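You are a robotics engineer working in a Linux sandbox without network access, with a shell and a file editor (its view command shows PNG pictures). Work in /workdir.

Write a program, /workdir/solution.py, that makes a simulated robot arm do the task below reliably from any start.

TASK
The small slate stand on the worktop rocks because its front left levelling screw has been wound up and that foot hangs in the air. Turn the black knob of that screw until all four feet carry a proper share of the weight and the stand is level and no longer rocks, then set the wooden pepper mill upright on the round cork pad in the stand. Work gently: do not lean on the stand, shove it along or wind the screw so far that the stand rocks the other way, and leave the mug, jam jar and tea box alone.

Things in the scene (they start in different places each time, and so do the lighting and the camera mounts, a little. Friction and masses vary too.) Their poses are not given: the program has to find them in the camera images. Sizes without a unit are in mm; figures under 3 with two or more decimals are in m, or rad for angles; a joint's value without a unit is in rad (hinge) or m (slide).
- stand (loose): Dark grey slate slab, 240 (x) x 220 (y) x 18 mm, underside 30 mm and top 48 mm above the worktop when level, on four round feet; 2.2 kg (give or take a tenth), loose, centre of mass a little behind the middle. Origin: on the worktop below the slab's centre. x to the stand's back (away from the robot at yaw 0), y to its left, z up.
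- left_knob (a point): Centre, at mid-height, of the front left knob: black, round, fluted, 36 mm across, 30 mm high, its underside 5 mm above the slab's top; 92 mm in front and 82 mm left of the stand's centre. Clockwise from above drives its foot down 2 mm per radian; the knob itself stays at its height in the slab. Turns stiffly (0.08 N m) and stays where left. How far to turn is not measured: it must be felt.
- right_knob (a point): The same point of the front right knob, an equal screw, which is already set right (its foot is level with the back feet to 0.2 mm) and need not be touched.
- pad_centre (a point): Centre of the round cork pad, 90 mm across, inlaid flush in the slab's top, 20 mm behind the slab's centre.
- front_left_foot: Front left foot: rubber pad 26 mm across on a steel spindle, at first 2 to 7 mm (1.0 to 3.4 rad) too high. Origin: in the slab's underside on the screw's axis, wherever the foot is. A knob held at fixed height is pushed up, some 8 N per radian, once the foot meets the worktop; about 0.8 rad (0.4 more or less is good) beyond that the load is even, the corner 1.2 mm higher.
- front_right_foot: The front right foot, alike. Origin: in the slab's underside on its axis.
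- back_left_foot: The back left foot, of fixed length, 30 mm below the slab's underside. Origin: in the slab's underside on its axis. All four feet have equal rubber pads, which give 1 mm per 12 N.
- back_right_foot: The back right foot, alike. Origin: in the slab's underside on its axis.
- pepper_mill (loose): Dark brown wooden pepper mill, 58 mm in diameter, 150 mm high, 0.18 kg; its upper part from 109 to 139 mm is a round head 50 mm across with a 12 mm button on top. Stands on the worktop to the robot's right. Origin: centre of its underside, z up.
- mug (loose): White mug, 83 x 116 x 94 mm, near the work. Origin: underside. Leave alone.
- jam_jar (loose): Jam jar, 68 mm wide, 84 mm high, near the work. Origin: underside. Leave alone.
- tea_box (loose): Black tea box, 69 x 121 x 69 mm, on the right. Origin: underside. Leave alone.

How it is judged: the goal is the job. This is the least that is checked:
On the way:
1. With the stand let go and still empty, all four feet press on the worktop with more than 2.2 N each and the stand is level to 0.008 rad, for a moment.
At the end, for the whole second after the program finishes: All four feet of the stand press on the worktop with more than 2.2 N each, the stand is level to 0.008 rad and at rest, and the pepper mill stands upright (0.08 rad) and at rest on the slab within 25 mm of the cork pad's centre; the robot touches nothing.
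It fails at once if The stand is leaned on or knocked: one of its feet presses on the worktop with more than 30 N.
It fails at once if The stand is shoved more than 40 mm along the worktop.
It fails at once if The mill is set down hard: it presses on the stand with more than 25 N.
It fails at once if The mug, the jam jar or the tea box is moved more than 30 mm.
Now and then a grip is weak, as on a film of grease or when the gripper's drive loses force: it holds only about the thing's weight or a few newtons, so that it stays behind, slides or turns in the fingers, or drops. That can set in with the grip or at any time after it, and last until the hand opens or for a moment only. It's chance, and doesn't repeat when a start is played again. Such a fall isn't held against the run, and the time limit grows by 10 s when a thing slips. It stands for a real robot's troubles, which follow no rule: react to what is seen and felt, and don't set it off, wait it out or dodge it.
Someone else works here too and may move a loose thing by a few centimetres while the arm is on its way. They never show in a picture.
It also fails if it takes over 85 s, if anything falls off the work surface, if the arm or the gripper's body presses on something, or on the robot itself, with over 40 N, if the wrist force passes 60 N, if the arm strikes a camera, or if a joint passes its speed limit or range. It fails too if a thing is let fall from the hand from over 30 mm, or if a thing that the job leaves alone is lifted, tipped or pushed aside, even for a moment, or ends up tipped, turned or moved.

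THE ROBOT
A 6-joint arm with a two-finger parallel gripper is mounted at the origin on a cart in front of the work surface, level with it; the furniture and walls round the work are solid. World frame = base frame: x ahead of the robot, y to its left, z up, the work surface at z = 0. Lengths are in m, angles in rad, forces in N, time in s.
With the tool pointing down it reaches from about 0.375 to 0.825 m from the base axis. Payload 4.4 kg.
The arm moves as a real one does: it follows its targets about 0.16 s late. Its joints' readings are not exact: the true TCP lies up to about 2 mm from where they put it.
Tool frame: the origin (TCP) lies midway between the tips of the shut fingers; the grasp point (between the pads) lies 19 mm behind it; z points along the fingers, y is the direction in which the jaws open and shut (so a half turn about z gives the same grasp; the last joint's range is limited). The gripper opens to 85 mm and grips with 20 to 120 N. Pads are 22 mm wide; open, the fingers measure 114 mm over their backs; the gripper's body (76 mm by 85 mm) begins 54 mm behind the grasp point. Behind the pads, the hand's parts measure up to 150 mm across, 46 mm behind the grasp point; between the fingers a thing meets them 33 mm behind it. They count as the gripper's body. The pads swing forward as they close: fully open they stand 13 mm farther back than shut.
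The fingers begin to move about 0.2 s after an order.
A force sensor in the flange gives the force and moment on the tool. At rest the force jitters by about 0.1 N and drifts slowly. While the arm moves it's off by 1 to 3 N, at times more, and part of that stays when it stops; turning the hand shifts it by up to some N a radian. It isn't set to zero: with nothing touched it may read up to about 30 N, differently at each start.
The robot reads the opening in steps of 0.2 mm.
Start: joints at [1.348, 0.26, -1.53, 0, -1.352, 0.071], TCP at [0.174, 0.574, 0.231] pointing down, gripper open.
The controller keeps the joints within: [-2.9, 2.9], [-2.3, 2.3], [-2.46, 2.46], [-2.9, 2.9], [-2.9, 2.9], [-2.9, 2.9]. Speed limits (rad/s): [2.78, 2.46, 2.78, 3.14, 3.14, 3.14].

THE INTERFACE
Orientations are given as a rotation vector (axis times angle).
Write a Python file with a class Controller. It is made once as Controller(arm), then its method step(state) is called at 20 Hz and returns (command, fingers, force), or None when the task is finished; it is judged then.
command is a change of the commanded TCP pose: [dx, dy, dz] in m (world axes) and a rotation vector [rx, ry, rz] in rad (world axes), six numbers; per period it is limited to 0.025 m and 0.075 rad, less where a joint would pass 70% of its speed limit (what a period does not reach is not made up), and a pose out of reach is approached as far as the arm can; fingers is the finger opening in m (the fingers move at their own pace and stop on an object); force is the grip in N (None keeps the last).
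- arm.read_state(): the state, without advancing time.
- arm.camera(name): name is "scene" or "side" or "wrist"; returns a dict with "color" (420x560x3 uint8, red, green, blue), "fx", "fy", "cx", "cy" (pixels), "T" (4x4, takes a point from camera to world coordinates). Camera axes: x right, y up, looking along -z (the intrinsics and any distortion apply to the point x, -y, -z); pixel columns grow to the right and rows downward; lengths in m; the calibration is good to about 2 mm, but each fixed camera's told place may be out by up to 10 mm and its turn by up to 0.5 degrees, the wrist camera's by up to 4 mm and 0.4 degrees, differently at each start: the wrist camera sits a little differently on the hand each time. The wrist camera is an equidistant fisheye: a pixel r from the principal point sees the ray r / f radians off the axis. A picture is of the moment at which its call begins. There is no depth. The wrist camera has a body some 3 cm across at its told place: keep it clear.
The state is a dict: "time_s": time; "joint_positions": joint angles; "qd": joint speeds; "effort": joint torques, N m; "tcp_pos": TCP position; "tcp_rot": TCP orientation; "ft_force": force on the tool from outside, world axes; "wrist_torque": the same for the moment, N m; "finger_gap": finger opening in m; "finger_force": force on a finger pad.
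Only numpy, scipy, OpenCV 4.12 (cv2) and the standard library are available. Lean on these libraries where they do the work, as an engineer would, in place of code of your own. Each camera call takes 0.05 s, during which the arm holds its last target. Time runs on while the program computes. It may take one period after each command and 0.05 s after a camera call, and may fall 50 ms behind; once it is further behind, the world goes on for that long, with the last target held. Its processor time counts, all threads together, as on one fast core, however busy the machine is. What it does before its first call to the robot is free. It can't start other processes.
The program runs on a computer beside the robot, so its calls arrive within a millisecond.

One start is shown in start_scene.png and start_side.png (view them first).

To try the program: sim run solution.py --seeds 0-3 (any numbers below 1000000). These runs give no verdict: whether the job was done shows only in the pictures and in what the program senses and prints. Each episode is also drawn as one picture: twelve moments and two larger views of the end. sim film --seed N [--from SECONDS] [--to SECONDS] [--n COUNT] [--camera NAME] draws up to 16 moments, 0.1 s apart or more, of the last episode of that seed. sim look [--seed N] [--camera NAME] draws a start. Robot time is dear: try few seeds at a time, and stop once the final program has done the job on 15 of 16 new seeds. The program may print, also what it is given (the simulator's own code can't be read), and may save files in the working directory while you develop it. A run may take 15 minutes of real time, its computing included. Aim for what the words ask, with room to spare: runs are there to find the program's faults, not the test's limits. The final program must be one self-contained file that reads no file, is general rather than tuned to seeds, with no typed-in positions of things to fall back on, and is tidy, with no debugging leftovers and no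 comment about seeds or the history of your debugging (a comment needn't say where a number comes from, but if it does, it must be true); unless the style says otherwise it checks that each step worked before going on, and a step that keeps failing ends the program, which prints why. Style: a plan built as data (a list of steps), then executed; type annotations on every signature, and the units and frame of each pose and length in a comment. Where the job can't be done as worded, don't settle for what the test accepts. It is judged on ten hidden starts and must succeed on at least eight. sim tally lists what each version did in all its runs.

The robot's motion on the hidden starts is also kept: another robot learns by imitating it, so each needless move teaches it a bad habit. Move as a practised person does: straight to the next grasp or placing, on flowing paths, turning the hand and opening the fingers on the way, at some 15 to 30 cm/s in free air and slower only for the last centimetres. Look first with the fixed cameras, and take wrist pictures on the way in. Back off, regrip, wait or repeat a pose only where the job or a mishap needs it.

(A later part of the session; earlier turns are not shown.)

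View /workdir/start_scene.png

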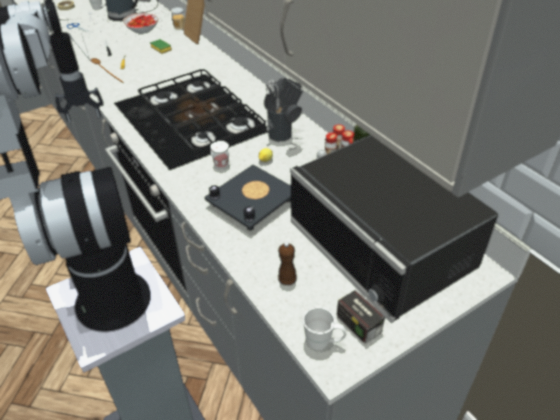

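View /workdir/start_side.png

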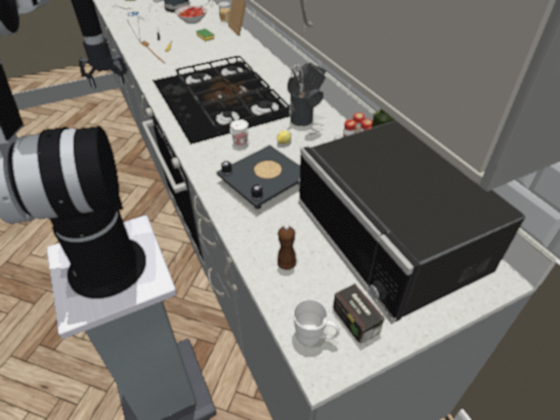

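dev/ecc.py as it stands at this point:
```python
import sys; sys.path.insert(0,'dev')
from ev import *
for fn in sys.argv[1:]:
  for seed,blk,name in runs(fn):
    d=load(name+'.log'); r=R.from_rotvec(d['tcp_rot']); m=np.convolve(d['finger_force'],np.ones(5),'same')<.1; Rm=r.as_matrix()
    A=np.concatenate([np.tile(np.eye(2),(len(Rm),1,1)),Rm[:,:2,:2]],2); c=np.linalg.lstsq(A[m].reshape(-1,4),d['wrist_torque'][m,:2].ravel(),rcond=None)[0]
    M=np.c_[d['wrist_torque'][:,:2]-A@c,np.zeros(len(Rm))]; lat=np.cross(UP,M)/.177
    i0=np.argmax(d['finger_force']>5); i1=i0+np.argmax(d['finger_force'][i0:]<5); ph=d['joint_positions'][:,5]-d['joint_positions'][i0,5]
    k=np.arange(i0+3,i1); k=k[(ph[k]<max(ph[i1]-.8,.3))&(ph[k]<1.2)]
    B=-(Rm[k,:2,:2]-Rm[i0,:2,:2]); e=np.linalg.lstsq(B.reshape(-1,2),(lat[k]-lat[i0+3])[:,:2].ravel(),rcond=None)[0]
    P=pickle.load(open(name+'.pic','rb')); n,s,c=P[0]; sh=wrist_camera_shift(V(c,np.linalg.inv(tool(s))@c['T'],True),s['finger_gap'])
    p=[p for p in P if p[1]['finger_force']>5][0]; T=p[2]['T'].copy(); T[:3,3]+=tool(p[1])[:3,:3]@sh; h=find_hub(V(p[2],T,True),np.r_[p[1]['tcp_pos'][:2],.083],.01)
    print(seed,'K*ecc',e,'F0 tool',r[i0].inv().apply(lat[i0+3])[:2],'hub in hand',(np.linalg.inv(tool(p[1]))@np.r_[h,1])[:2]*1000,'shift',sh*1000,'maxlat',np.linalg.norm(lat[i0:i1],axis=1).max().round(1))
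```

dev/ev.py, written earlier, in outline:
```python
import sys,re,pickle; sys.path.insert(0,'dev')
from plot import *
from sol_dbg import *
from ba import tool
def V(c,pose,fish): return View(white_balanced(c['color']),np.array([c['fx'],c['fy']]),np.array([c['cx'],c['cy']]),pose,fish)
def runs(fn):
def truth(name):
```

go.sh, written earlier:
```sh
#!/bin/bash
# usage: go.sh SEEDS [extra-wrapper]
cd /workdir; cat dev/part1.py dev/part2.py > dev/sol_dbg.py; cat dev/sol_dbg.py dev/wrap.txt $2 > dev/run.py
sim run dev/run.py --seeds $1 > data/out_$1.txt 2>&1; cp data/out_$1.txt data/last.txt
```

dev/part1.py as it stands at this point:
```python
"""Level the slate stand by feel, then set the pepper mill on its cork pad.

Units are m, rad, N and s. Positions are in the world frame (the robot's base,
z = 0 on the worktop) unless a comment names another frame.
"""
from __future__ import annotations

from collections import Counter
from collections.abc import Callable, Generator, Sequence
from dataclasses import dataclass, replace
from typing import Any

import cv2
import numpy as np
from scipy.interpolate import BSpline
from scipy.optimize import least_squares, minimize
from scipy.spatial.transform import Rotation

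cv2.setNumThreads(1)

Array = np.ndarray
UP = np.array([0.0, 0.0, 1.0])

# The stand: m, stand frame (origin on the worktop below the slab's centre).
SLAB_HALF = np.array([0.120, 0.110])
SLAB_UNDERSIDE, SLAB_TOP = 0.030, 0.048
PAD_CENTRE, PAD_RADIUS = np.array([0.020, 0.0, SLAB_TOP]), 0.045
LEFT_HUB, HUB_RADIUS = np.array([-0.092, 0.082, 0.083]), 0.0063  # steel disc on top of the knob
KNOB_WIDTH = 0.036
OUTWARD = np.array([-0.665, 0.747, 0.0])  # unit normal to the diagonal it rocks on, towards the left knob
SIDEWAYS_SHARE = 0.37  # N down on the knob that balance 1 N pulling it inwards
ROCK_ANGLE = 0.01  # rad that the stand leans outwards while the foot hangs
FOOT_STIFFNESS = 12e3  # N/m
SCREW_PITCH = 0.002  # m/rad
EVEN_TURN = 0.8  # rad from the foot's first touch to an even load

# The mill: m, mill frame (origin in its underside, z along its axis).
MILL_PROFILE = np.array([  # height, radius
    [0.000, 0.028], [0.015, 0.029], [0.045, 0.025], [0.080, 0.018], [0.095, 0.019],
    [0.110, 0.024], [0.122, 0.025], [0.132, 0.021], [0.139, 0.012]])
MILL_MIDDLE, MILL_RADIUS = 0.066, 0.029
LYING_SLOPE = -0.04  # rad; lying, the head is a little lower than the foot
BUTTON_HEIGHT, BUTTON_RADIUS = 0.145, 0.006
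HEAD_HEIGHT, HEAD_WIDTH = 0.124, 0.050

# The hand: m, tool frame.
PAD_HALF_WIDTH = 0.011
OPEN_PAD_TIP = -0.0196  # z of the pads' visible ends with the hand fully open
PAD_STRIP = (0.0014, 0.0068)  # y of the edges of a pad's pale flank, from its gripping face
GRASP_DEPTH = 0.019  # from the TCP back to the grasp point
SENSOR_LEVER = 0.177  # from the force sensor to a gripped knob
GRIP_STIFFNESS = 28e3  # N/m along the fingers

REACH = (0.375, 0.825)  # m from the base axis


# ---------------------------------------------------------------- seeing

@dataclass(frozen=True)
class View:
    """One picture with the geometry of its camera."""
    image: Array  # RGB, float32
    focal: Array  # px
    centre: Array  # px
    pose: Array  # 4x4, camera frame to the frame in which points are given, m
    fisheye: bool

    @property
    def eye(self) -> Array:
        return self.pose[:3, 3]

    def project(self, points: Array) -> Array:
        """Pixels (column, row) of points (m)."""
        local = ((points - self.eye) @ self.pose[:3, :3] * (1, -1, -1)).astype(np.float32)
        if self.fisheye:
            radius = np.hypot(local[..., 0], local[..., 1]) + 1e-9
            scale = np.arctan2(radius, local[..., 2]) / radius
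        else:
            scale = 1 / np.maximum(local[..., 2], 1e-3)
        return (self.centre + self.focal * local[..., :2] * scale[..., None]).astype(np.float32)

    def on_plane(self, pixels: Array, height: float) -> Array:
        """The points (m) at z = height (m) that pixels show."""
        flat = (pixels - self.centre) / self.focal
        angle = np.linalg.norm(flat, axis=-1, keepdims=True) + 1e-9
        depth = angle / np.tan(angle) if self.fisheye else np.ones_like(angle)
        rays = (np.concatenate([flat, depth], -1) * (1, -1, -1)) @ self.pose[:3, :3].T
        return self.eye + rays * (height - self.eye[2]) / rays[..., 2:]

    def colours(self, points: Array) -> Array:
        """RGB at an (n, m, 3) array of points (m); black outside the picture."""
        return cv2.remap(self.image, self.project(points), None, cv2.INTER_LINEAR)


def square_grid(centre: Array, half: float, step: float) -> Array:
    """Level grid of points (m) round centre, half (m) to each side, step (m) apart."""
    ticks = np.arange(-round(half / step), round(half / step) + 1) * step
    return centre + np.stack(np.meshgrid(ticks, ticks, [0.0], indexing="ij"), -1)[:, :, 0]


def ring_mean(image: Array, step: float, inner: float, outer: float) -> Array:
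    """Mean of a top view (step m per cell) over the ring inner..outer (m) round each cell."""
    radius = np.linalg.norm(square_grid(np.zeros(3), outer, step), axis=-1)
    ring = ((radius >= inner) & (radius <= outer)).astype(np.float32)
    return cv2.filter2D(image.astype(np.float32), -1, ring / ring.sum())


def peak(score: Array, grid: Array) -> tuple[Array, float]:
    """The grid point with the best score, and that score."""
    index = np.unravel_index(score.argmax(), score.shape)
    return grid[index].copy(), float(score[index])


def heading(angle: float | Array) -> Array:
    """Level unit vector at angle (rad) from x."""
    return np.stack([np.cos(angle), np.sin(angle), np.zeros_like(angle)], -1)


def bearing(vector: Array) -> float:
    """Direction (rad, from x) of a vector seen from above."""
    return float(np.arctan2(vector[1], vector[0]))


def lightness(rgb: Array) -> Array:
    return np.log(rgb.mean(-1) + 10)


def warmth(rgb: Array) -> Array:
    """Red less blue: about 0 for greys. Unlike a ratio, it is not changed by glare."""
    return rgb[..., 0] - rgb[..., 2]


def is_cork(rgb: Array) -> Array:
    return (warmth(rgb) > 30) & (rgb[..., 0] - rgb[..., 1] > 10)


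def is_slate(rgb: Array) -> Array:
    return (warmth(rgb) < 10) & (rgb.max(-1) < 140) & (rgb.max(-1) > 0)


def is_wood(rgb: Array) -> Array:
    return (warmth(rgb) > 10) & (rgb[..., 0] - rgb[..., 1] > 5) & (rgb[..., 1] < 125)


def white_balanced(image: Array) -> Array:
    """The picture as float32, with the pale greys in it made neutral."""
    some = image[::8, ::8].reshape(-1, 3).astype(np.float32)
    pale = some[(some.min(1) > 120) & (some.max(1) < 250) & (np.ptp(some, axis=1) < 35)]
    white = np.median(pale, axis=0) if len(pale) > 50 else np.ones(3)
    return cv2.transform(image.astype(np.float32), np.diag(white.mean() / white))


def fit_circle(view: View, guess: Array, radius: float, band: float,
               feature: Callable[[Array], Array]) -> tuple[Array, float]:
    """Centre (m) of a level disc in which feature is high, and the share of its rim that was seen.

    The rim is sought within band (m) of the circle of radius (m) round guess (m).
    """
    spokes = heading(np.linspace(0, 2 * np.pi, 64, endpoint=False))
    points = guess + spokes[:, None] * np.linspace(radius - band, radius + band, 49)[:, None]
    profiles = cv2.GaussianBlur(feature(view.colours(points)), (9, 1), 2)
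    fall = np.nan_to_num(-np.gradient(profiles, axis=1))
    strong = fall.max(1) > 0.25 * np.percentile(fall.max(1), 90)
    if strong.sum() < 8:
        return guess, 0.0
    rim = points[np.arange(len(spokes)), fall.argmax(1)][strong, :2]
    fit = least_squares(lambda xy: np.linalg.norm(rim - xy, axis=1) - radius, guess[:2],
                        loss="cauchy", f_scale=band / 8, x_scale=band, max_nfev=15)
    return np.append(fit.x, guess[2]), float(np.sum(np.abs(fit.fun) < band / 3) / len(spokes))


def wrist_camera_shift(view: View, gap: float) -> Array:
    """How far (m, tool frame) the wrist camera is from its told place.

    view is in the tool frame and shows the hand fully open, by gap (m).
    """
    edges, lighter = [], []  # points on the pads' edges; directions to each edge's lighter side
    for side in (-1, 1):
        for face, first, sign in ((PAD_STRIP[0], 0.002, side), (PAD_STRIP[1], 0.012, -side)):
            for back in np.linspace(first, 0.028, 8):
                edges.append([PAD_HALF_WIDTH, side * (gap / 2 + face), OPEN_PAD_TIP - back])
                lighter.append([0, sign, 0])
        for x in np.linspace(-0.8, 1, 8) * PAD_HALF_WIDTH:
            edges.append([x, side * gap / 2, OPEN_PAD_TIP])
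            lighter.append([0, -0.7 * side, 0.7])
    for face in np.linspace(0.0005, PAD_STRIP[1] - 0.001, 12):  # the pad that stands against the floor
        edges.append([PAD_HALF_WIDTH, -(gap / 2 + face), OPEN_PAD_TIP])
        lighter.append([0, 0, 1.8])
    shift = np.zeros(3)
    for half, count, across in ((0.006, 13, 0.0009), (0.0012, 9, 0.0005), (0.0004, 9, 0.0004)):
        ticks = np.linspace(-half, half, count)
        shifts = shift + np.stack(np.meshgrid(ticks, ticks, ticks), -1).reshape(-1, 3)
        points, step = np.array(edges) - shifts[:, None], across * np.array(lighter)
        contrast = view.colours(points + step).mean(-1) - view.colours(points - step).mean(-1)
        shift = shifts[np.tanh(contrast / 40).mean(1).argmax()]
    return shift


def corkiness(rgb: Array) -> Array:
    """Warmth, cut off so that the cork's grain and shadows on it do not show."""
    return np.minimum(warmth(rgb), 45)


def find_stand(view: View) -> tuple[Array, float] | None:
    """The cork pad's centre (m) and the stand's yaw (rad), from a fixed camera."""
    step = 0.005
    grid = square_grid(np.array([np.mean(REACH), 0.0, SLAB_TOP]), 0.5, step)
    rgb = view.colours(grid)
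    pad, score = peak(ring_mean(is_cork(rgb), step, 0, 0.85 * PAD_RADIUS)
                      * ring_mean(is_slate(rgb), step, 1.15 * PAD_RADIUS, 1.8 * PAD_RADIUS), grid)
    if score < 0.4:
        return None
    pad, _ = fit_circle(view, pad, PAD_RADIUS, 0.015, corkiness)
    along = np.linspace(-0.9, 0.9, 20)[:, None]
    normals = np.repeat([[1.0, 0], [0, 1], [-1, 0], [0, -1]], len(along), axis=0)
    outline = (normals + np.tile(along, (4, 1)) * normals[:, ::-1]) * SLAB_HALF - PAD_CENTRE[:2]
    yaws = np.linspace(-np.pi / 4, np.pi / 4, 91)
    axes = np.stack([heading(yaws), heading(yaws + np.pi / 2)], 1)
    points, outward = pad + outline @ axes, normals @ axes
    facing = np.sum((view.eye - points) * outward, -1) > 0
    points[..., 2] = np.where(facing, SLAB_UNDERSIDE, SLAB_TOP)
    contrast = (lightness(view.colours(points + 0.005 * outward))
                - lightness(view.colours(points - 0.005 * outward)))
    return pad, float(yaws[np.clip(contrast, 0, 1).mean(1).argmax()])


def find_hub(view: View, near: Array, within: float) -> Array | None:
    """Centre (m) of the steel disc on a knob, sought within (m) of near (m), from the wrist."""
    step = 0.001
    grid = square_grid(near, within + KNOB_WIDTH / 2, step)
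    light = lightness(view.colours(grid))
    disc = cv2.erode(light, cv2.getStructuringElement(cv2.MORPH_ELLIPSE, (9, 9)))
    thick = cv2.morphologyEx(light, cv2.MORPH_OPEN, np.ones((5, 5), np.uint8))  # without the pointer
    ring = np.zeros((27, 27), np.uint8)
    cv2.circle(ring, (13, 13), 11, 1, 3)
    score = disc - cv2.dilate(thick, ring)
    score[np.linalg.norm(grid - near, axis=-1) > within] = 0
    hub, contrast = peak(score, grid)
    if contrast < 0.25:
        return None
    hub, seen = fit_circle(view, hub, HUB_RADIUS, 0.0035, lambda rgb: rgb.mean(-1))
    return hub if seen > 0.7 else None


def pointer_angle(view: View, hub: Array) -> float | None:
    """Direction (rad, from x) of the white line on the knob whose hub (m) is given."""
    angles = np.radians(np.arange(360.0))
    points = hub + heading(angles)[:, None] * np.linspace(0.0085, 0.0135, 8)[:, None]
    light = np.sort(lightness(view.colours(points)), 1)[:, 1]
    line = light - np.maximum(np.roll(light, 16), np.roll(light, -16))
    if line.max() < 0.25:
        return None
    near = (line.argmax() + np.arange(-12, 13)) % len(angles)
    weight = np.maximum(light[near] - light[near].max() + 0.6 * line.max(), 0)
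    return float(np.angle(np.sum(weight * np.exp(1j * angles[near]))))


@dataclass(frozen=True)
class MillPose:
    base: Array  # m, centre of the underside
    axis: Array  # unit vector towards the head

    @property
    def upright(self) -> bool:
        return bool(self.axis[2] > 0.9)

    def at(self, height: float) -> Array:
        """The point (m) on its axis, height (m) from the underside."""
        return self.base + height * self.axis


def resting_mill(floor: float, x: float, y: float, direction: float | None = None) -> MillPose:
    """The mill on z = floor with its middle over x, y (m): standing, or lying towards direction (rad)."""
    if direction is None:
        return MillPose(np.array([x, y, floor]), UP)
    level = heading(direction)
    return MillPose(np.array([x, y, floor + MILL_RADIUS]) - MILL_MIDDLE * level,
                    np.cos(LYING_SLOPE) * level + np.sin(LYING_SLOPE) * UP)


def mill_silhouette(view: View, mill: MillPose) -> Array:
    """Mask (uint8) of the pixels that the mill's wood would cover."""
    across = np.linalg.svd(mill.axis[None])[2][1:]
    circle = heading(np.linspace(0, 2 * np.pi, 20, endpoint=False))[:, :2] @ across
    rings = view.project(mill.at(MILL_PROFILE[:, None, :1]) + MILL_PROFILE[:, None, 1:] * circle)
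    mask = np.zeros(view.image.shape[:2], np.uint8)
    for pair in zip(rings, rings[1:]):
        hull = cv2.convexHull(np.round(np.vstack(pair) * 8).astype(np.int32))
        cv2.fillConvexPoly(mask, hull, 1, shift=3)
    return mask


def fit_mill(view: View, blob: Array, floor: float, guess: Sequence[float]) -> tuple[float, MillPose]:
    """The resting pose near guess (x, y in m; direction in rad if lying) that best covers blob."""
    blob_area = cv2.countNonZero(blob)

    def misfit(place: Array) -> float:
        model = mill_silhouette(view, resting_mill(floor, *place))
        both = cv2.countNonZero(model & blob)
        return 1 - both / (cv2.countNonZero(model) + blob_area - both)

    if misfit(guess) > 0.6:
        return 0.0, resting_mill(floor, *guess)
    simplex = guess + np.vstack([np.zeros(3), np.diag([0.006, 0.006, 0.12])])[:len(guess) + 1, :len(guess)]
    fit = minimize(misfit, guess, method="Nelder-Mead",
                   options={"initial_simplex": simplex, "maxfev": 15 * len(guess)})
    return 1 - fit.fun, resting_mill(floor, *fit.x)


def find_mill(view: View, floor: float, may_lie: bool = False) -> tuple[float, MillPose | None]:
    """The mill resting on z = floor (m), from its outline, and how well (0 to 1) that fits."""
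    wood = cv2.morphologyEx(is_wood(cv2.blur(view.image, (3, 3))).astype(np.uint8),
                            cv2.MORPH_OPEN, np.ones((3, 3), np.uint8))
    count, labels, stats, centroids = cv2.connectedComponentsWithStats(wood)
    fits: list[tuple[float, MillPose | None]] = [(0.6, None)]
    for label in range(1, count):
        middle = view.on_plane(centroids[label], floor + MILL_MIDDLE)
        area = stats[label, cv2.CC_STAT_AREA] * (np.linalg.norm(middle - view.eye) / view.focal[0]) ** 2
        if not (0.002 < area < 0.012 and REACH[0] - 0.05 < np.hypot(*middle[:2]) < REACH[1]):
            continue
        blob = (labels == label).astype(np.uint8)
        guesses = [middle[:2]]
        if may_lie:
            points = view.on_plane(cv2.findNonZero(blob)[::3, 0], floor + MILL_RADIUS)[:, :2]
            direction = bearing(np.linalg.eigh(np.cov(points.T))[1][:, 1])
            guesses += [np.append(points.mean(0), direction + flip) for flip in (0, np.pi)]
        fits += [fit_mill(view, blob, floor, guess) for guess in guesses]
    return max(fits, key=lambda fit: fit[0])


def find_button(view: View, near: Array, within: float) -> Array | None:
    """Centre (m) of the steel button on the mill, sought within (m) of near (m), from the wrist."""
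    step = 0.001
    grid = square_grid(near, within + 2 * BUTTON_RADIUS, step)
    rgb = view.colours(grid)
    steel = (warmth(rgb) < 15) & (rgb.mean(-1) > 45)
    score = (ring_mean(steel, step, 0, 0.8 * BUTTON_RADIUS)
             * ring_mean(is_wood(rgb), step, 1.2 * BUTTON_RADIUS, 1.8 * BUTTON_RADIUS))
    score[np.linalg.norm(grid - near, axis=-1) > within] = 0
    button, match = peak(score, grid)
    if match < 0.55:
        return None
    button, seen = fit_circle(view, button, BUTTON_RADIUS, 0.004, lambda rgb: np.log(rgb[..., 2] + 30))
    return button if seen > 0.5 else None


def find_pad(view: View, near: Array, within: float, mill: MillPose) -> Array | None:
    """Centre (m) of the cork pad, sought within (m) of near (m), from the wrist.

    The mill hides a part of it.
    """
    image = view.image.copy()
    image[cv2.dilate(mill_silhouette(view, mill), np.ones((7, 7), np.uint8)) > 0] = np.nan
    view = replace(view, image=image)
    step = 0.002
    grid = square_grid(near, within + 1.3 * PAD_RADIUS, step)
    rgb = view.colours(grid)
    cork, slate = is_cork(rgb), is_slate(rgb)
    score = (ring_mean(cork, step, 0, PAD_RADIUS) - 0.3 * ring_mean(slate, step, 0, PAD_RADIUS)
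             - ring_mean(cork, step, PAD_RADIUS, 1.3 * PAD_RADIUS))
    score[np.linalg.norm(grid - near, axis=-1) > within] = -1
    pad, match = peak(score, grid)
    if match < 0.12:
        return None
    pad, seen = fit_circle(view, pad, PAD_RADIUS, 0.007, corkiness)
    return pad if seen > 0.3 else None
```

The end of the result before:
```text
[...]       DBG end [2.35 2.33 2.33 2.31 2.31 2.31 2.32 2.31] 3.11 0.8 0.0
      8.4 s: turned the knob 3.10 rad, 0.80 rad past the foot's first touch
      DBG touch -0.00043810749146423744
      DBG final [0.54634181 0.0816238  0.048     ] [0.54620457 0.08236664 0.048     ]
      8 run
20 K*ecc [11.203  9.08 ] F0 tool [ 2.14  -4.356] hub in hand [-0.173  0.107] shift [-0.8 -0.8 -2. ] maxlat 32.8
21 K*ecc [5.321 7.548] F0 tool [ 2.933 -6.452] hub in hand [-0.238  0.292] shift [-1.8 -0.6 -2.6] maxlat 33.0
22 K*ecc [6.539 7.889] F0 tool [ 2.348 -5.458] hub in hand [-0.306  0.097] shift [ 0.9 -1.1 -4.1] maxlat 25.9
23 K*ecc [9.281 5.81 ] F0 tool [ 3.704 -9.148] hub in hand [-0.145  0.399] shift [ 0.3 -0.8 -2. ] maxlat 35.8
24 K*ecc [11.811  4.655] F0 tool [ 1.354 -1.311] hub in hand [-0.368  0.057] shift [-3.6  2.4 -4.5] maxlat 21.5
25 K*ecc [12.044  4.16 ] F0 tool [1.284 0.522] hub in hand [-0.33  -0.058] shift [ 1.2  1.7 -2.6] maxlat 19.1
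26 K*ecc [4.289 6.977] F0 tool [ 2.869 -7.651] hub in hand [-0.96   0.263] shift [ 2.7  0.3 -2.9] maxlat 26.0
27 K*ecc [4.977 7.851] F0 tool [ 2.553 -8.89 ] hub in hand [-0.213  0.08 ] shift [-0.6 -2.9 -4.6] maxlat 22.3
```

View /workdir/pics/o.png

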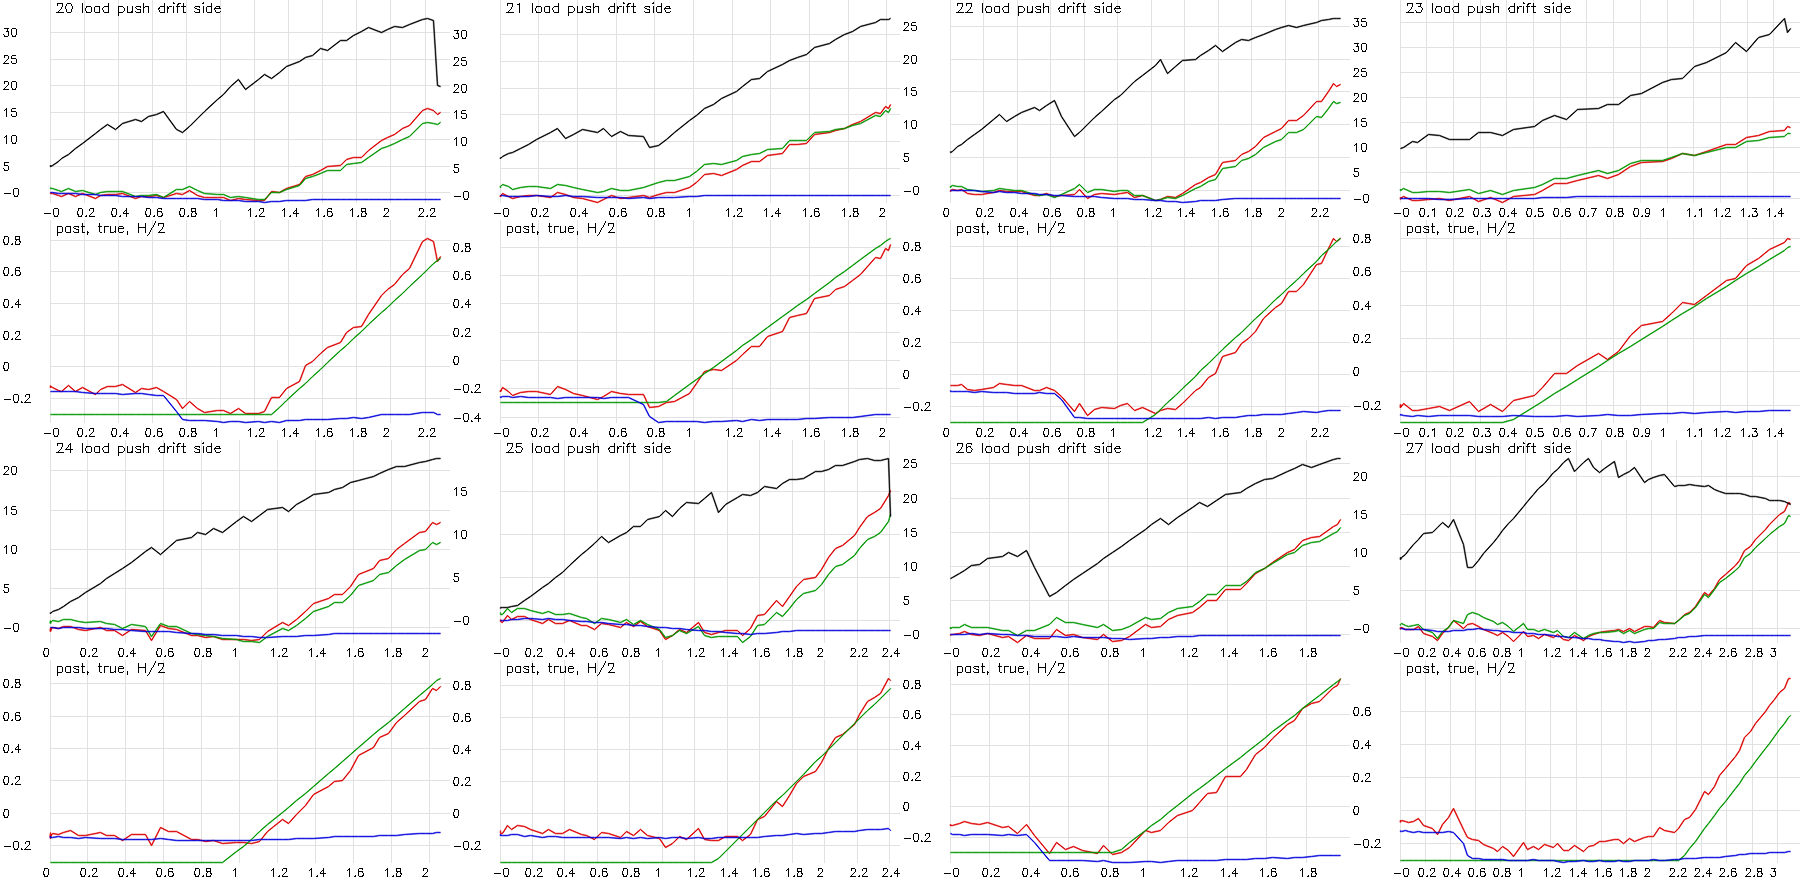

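```bash
cd /workdir; for s in 23 25; do awk "/^seed $s:/,/LOG/" data/E.txt | grep -E 'carry|fail|touch|sight' | head -18; done; sed -i 's/OPEN_PAD_TIP = -0.0196/OPEN_PAD_TIP = -0.0175/' dev/part1.py; dev/go.sh 20-23; cp data/last.txt data/F.txt; python3 dev/ev.py data/F.txt | grep -v DBG; python3 dev/ecc.py data/F.txt
```

View /workdir/pics/o.png

```text
    6.2 s: turned the knob 1.46 rad, 0.79 rad past the foot's first touch
    DBG carry 11.6 [ 0.4913 -0.2364  0.105 ] [ -0.2   0.1 -40. ] 0.048 20.0
    DBG carry 11.8 [ 0.4849 -0.2339  0.1227] [  2.4   0.2 -40. ] 0.048 21.0
    11.8 s: 'set the mill on the pad' failed: the mill slips in the fingers
    DBG carry 12.0 [ 0.4935 -0.237   0.16  ] [  3.    0.2 -40. ] 0.048 21.0
    DBG carry 12.2 [ 0.496  -0.2358  0.1564] [  2.4   0.2 -40. ] 0.048 21.0
    DBG carry 12.4 [ 0.4899 -0.2325  0.1276] [  1.9   0.2 -40. ] 0.048 21.0
    DBG carry 12.6 [ 0.4905 -0.2327  0.1178] [  2.3   0.3 -40. ] 0.048 21.0
    DBG carry 12.8 [ 0.4923 -0.2332  0.1161] [  2.6   0.2 -40. ] 0.048 21.0
    DBG carry 13.0 [ 0.4918 -0.233   0.1131] [  2.7   0.3 -40. ] 0.048 21.0
    DBG carry 13.2 [ 0.4916 -0.2329  0.1113] [  2.7   0.2 -40. ] 0.048 21.0
    DBG carry 13.4 [ 0.4917 -0.233   0.1107] [  2.7   0.2 -40. ] 0.048 21.0
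    DBG carry 13.6 [ 0.4917 -0.233   0.1098] [  2.7   0.2 -40. ] 0.048 21.0
    DBG touch 0.004445532293144899
    DBG carry 15.4 [ 0.4959 -0.2346  0.105 ] [ -1.9   0.5 -40. ] 0.048 20.9
    DBG carry 15.6 [ 0.4943 -0.234   0.1265] [ -1.9   0.6 -40. ] 0.048 21.0
    DBG carry 15.8 [ 0.4982 -0.2335  0.1657] [ -1.6   0.6 -40. ] 0.048 21.0
    DBG carry 16.0 [ 0.501  -0.2068  0.1921] [ -1.6   0.6 -40. ] 0.048 21.0
    7.3 s: turned the knob 2.40 rad, 0.82 rad past the foot's first touch
    DBG carry 11.85 [ 0.4774 -0.2029  0.1056] [  1.1   0.5 -40. ] 0.0468 16.1
    11.9 s: 'set the mill on the pad' failed: the mill slips in the fingers
    DBG carry 12.05 [ 0.4699 -0.2005  0.121 ] [  7.   -0.6 -39.9] 0.04728 2.4
    DBG carry 14.45 [ 0.4776 -0.2003  0.106 ] [  1.    0.5 -40. ] 0.0468 19.2
    DBG carry 14.65 [ 0.4689 -0.1974  0.12  ] [  1.    0.6 -40. ] 0.046560000000000004 20.9
    DBG carry 14.85 [ 0.4758 -0.1967  0.1613] [  0.9   0.6 -40. ] 0.046560000000000004 21.0
    DBG carry 15.05 [ 0.4791 -0.1708  0.1892] [  0.7   0.6 -40. ] 0.046560000000000004 21.0
    DBG carry 15.25 [ 0.4836 -0.1233  0.2076] [  0.8   0.6 -40. ] 0.046560000000000004 21.0
    DBG carry 15.45 [ 0.4826 -0.0728  0.2122] [  0.9   0.6 -40. ] 0.046560000000000004 21.0
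    DBG carry 15.65 [ 0.4846 -0.0227  0.2141] [  0.9   0.6 -40. ] 0.046560000000000004 21.0
    DBG carry 15.85 [0.4906 0.0258 0.2149] [  0.8   0.6 -40. ] 0.046560000000000004 21.0
    DBG carry 16.05 [0.5123 0.0708 0.2155] [  0.9   0.6 -40. ] 0.046560000000000004 20.9
    DBG carry 16.25 [0.5422 0.107  0.2082] [  1.    0.6 -40. ] 0.046560000000000004 21.0
    DBG carry 16.45 [0.5612 0.1273 0.1881] [  1.    0.5 -40. ] 0.046560000000000004 20.9
    DBG carry 16.65 [0.5683 0.1324 0.1741] [  1.    0.6 -40. ] 0.046560000000000004 20.9
    DBG carry 16.85 [0.5724 0.1337 0.1683] [  1.    0.6 -40. ] 0.046560000000000004 21.0
    DBG carry 17.05 [0.5741 0.1342 0.1631] [  1.    0.6 -40. ] 0.046560000000000004 21.0
20  ran (17.5 s) over-wound L,R, yaw err [-0.065 -0.082 -0.014] turn 2.333 maxside 7.65 maxpush 12.75 |  {'wrist_N': 16.59, 'joint_speed': 0.35}; upsets: ['pepper_mill was moved 26 mm at 9.4 s']
      7.3 s: turned the knob 2.33 rad, 0.84 rad past the foot's first touch
21  ran (18.3 s) over-wound L,R, yaw err [ 0.086 -0.034  0.016] turn 2.035 maxside 8.03 maxpush 14.66 |  {'wrist_N': 16.93, 'joint_speed': 0.38}
      6.8 s: turned the knob 2.04 rad, 0.83 rad past the foot's first touch
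22  ran (17.3 s) over-wound L,R, yaw err [0.133 0.094 0.004] turn 2.403 maxside 2.79 maxpush 11.84 |  {'wrist_N': 18.62, 'joint_speed': 0.36}
      7.4 s: turned the knob 2.40 rad, 0.84 rad past the foot's first touch
23  ran (21.15 s) over-wound L,R, yaw err [-0.087 -0.063 -0.005] turn 1.416 maxside 25.79 maxpush 15.63 |  {'wrist_N': 32.78, 'joint_speed': 0.38}; upsets: ['pepper_mill was moved 27 mm at 8.8 s']
      6.1 s: turned the knob 1.42 rad, 0.80 rad past the foot's first touch
      11.8 s: 'set the mill on the pad' failed: the mill slips in the fingers
      4 run
20 K*ecc [0.128 0.188] F0 tool [1.251 0.344] hub in hand [-0.076 -0.094] shift [-0.7 -0.8  0. ] maxlat 7.8
21 K*ecc [-1.752  1.206] F0 tool [ 2.048 -3.726] hub in hand [-0.163 -0.009] shift [-1.8 -0.6 -0.5] maxlat 7.9
22 K*ecc [-2.879 -0.278] F0 tool [ 1.327 -0.891] hub in hand [-0.31  -0.061] shift [ 0.9 -1.1 -2. ] maxlat 3.3
23 K*ecc [12.639  4.312] F0 tool [ 3.021 -6.344] hub in hand [-0.062  0.226] shift [ 0.2 -0.8  0.3] maxlat 25.9
```

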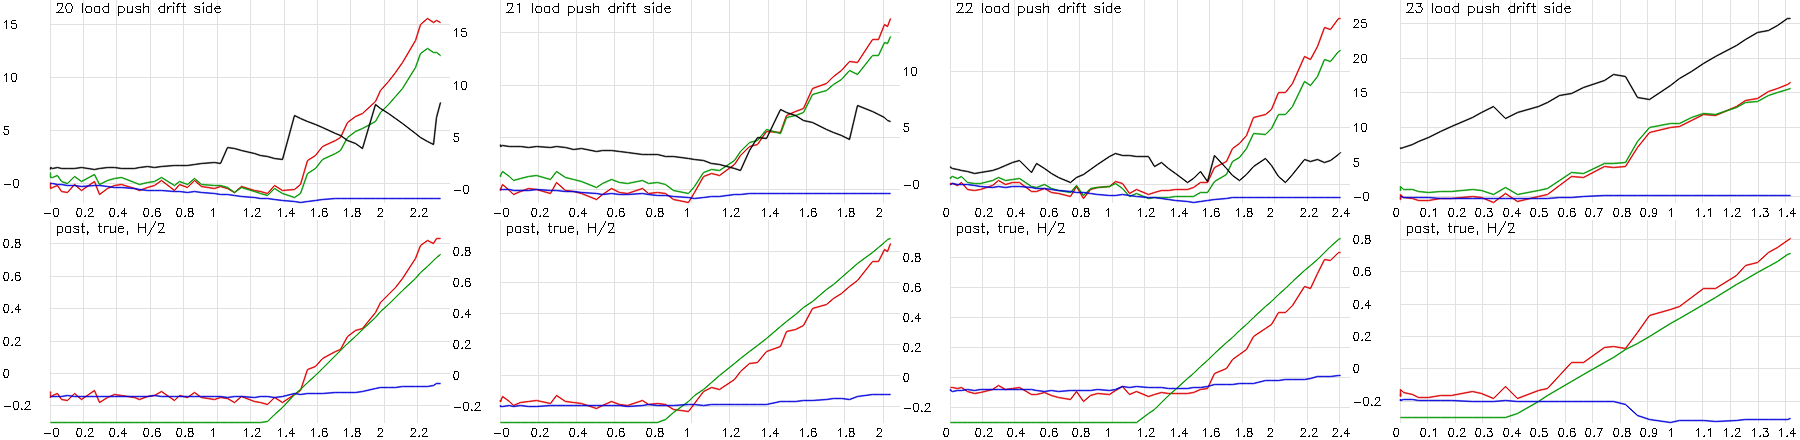

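```bash
cd /workdir; python3 - <<'E'
import sys; sys.path.insert(0,'dev')
from ev import *
seed,blk,name=list(runs('data/F.txt'))[3]
d=load(name+'.log'); i0=np.argmax(d['time_s']>11.0); r=R.from_rotvec(d['tcp_rot'])
for i in range(i0,i0+22): print('%.2f'%d['time_s'][i],(d['target'][i,:3]-d['target'][i0,:3])*1000,(d['tcp_pos'][i]-d['target'][i0,:3])*1000,r[i].apply([0,0,1])[:2],'%.1f %.1f'%(d['finger_gap'][i]*1000,d['finger_force'][i]),r[i].inv().apply(d['ft_force'][i]-d['ft_force'][i0]).round(1))
P=pickle.load(open(name+'.pic','rb')); sel=[p for p in P if p[0]=='wrist' and 10.6<p[1]['time_s']<12.3][-8:]; print([round(p[1]['time_s'],2) for p in sel])
ims=[cv2.resize(p[2]['color'][150:370,230:430],None,fx=2.2,fy=2.2,interpolation=cv2.INTER_CUBIC) for p in sel]; ims+=[ims[0]*0]*(8-len(ims))
cv2.imwrite('pics/o.png',np.vstack([np.hstack(ims[:4]),np.hstack(ims[4:])])[...,::-1])
# height error from the spacing of the two hubs
for fn in('data/F.txt','data/E.txt','data/B.txt'):
  for seed,blk,name in runs(fn):
    P=pickle.load(open(name+'.pic','rb')); n,s,c=P[0]; sh=wrist_camera_shift(V(c,np.linalg.inv(tool(s))@c['T'],True),s['finger_gap'])
    def W(p): T=p[2]['T'].copy(); T[:3,3]+=tool(p[1])[:3,:3]@sh; return V(p[2],T,True)
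    pad,yaw=find_stand(V(P[2][2],P[2][2]['T'],False)); rr=Rotation.from_euler('z',yaw); h=pad+rr.apply(LEFT_HUB-PAD_CENTRE); o=[]
    for p in P[3:]:
        if p[1]['finger_force']>1: break
        v=W(p); a=find_hub(v,h,.04)
        if a is None: continue
        b=find_hub(v,a+rr.apply([0,-.164,0]),.02); o.append((int(p[1]['tcp_pos'][2]*1000),*((a-P[3][1]['tcp_pos'].round(0))[:2]*1000).round(1).tolist(),None if b is None else round(float((1-.164/np.linalg.norm(a-b))*(v.eye[2]-.083)*1000),1)))
    print(seed,o[2::2])
E
```

View /workdir/pics/o.png

```text
11.05 [0. 0. 0.] [0.03  0.322 0.469] [-0.001 -0.   ] 58.6 0.0 [0. 0. 0.]
11.10 [0. 0. 0.] [0.052 0.323 0.473] [-0.001 -0.   ] 51.1 0.0 [-0.1 -0.2 -0.1]
11.15 [-0.     0.     6.998] [0.132 0.264 0.576] [-0.001 -0.   ] 48.2 17.7 [  0.7   0.5 -19.8]
11.25 [ 0.     0.    12.248] [0.131 0.271 0.581] [-0.001 -0.   ] 48.2 17.6 [  0.5   0.4 -18.8]
11.30 [ 0.    -0.    19.247] [0.122 0.27  0.572] [-0.001 -0.   ] 48.2 17.6 [  0.4   0.5 -18.9]
11.35 [ 0.     0.    40.246] [0.078 0.32  0.521] [-0.001 -0.   ] 48.0 20.1 [-0.6 -0.3  1.2]
11.45 [-0.     0.    47.977] [-5.071  2.32   3.359] [-0.014  0.005] 48.0 21.5 [-0.8  0.7  3.7]
11.50 [-0.005  0.545 54.966] [-6.735  2.965  7.714] [-0.018  0.006] 48.0 21.0 [-0.1 -0.2  3.4]
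11.55 [-0.069  7.327 68.564] [-7.744  3.35  15.742] [-0.021  0.007] 48.0 21.0 [ 0.7 -1.   3.1]
11.65 [-0.131 13.977 74.781] [-4.125  1.939 37.736] [-0.011  0.004] 48.0 21.0 [ 0.8 -0.2  2.2]
11.70 [-0.218 23.152 80.589] [-2.076  1.149 47.906] [-0.005  0.001] 48.0 21.0 [-0.4 -0.   2.1]
11.75 [-0.361 38.349 77.887] [-1.889  2.01  57.121] [-0.003  0.   ] 48.0 21.0 [ 0.2 -1.7  1. ]
11.85 [-0.425 45.2   74.244] [-1.178 11.178 72.646] [-0.001 -0.   ] 48.0 21.0 [ 1.2 -0.6  1.9]
11.90 [-0.483 51.418 68.817] [ 1.201 17.126 79.155] [ 0.005 -0.002] 48.0 21.0 [ 1.8 -1.7  1.3]
11.95 [-0.579 61.599 51.121] [ 4.581 24.433 83.777] [ 0.012 -0.005] 48.0 21.0 [ 0.6 -1.9  0.6]
12.05 [-0.601 63.921 43.986] [ 3.576 42.406 81.929] [ 0.008 -0.003] 48.0 21.0 [1.2 1.3 1.6]
12.10 [-0.616 65.484 37.653] [ 2.488 49.204 76.487] [ 0.007 -0.003] 48.0 21.0 [2.2 0.6 0.8]
12.15 [-0.63  66.955 27.4  ] [ 2.496 54.881 68.611] [ 0.008 -0.003] 48.0 21.0 [ 1.3 -0.6  1.1]
12.25 [-0.635 67.532 22.879] [-0.628 63.991 50.979] [ 0.002 -0.001] 48.0 21.0 [1.4 0.7 1.6]
12.30 [-0.639 67.912 19.331] [-1.932 66.277 43.596] [-0.001 -0.   ] 48.0 21.0 [2.4 0.7 1.4]
12.35 [-0.642 68.312 14.694] [-1.598 67.169 37.014] [-0.001 -0.   ] 48.0 21.0 [ 2.  -0.5  1.6]
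12.45 [-0.644 68.477 12.442] [-1.109 67.722 25.306] [-0.003  0.   ] 48.0 21.0 [ 1.2 -0.9  1.2]
[11.15, 11.35, 11.55, 11.75, 11.95, 12.15]
20 [(167, 440.7, 202.9, None), (147, 441.1, 203.0, 1.3), (116, 441.2, 203.1, 1.2), (81, 441.3, 203.0, None)]
21 [(170, 484.1, 281.8, -0.9), (142, 484.4, 281.8, None), (115, 484.4, 281.6, None), (81, 484.4, 281.3, None)]
22 [(168, 439.1, 168.1, None), (147, 439.5, 167.5, None), (117, 439.7, 167.2, -0.7), (81, 439.7, 166.8, None)]
23 [(168, 455.5, 206.2, None), (148, 455.8, 207.0, None), (117, 455.8, 207.1, None), (81, 455.9, 206.9, None)]
20 [(167, 440.6, 202.9, None), (147, 441.1, 203.1, 1.4), (116, 441.2, 203.1, 1.1), (81, 441.3, 203.0, None)]
21 [(170, 484.1, 281.9, -0.8), (142, 484.4, 281.8, None), (115, 484.4, 281.6, None), (81, 484.4, 281.3, None)]
22 [(168, 439.0, 168.0, None), (147, 439.5, 167.5, None), (117, 439.7, 167.2, -0.8), (81, 439.8, 166.9, None)]
23 [(169, 455.5, 206.1, None), (148, 455.8, 207.0, None), (117, 455.8, 207.1, None), (81, 456.0, 206.9, None)]
24 [(166, 443.4, 198.8, None), (144, 444.0, 198.4, -0.6), (116, 444.4, 198.2, -0.2), (80, 444.4, 198.0, None)]
25 [(170, 468.4, 231.8, None), (145, 469.3, 231.2, -0.5), (117, 469.7, 231.0, None), (81, 469.9, 230.8, None)]
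26 [(148, 445.9, 178.6, None), (115, 445.3, 181.2, None), (82, 444.9, 181.1, None)]
27 [(167, 417.6, 135.6, None), (147, 418.0, 135.1, None), (117, 418.1, 134.8, None), (81, 418.1, 134.4, None)]
4 [(115, 498.7, 230.5, None), (82, 498.8, 230.4, None)]
5 [(132, 480.2, 254.0, None), (94, 480.1, 253.8, None), (76, 480.2, 253.6, None)]
6 [(147, 461.4, 198.4, None), (116, 461.6, 198.4, None), (80, 461.7, 198.2, None)]
7 [(131, 474.3, 266.6, None), (94, 474.4, 266.6, None), (75, 474.4, 266.6, None)]
```

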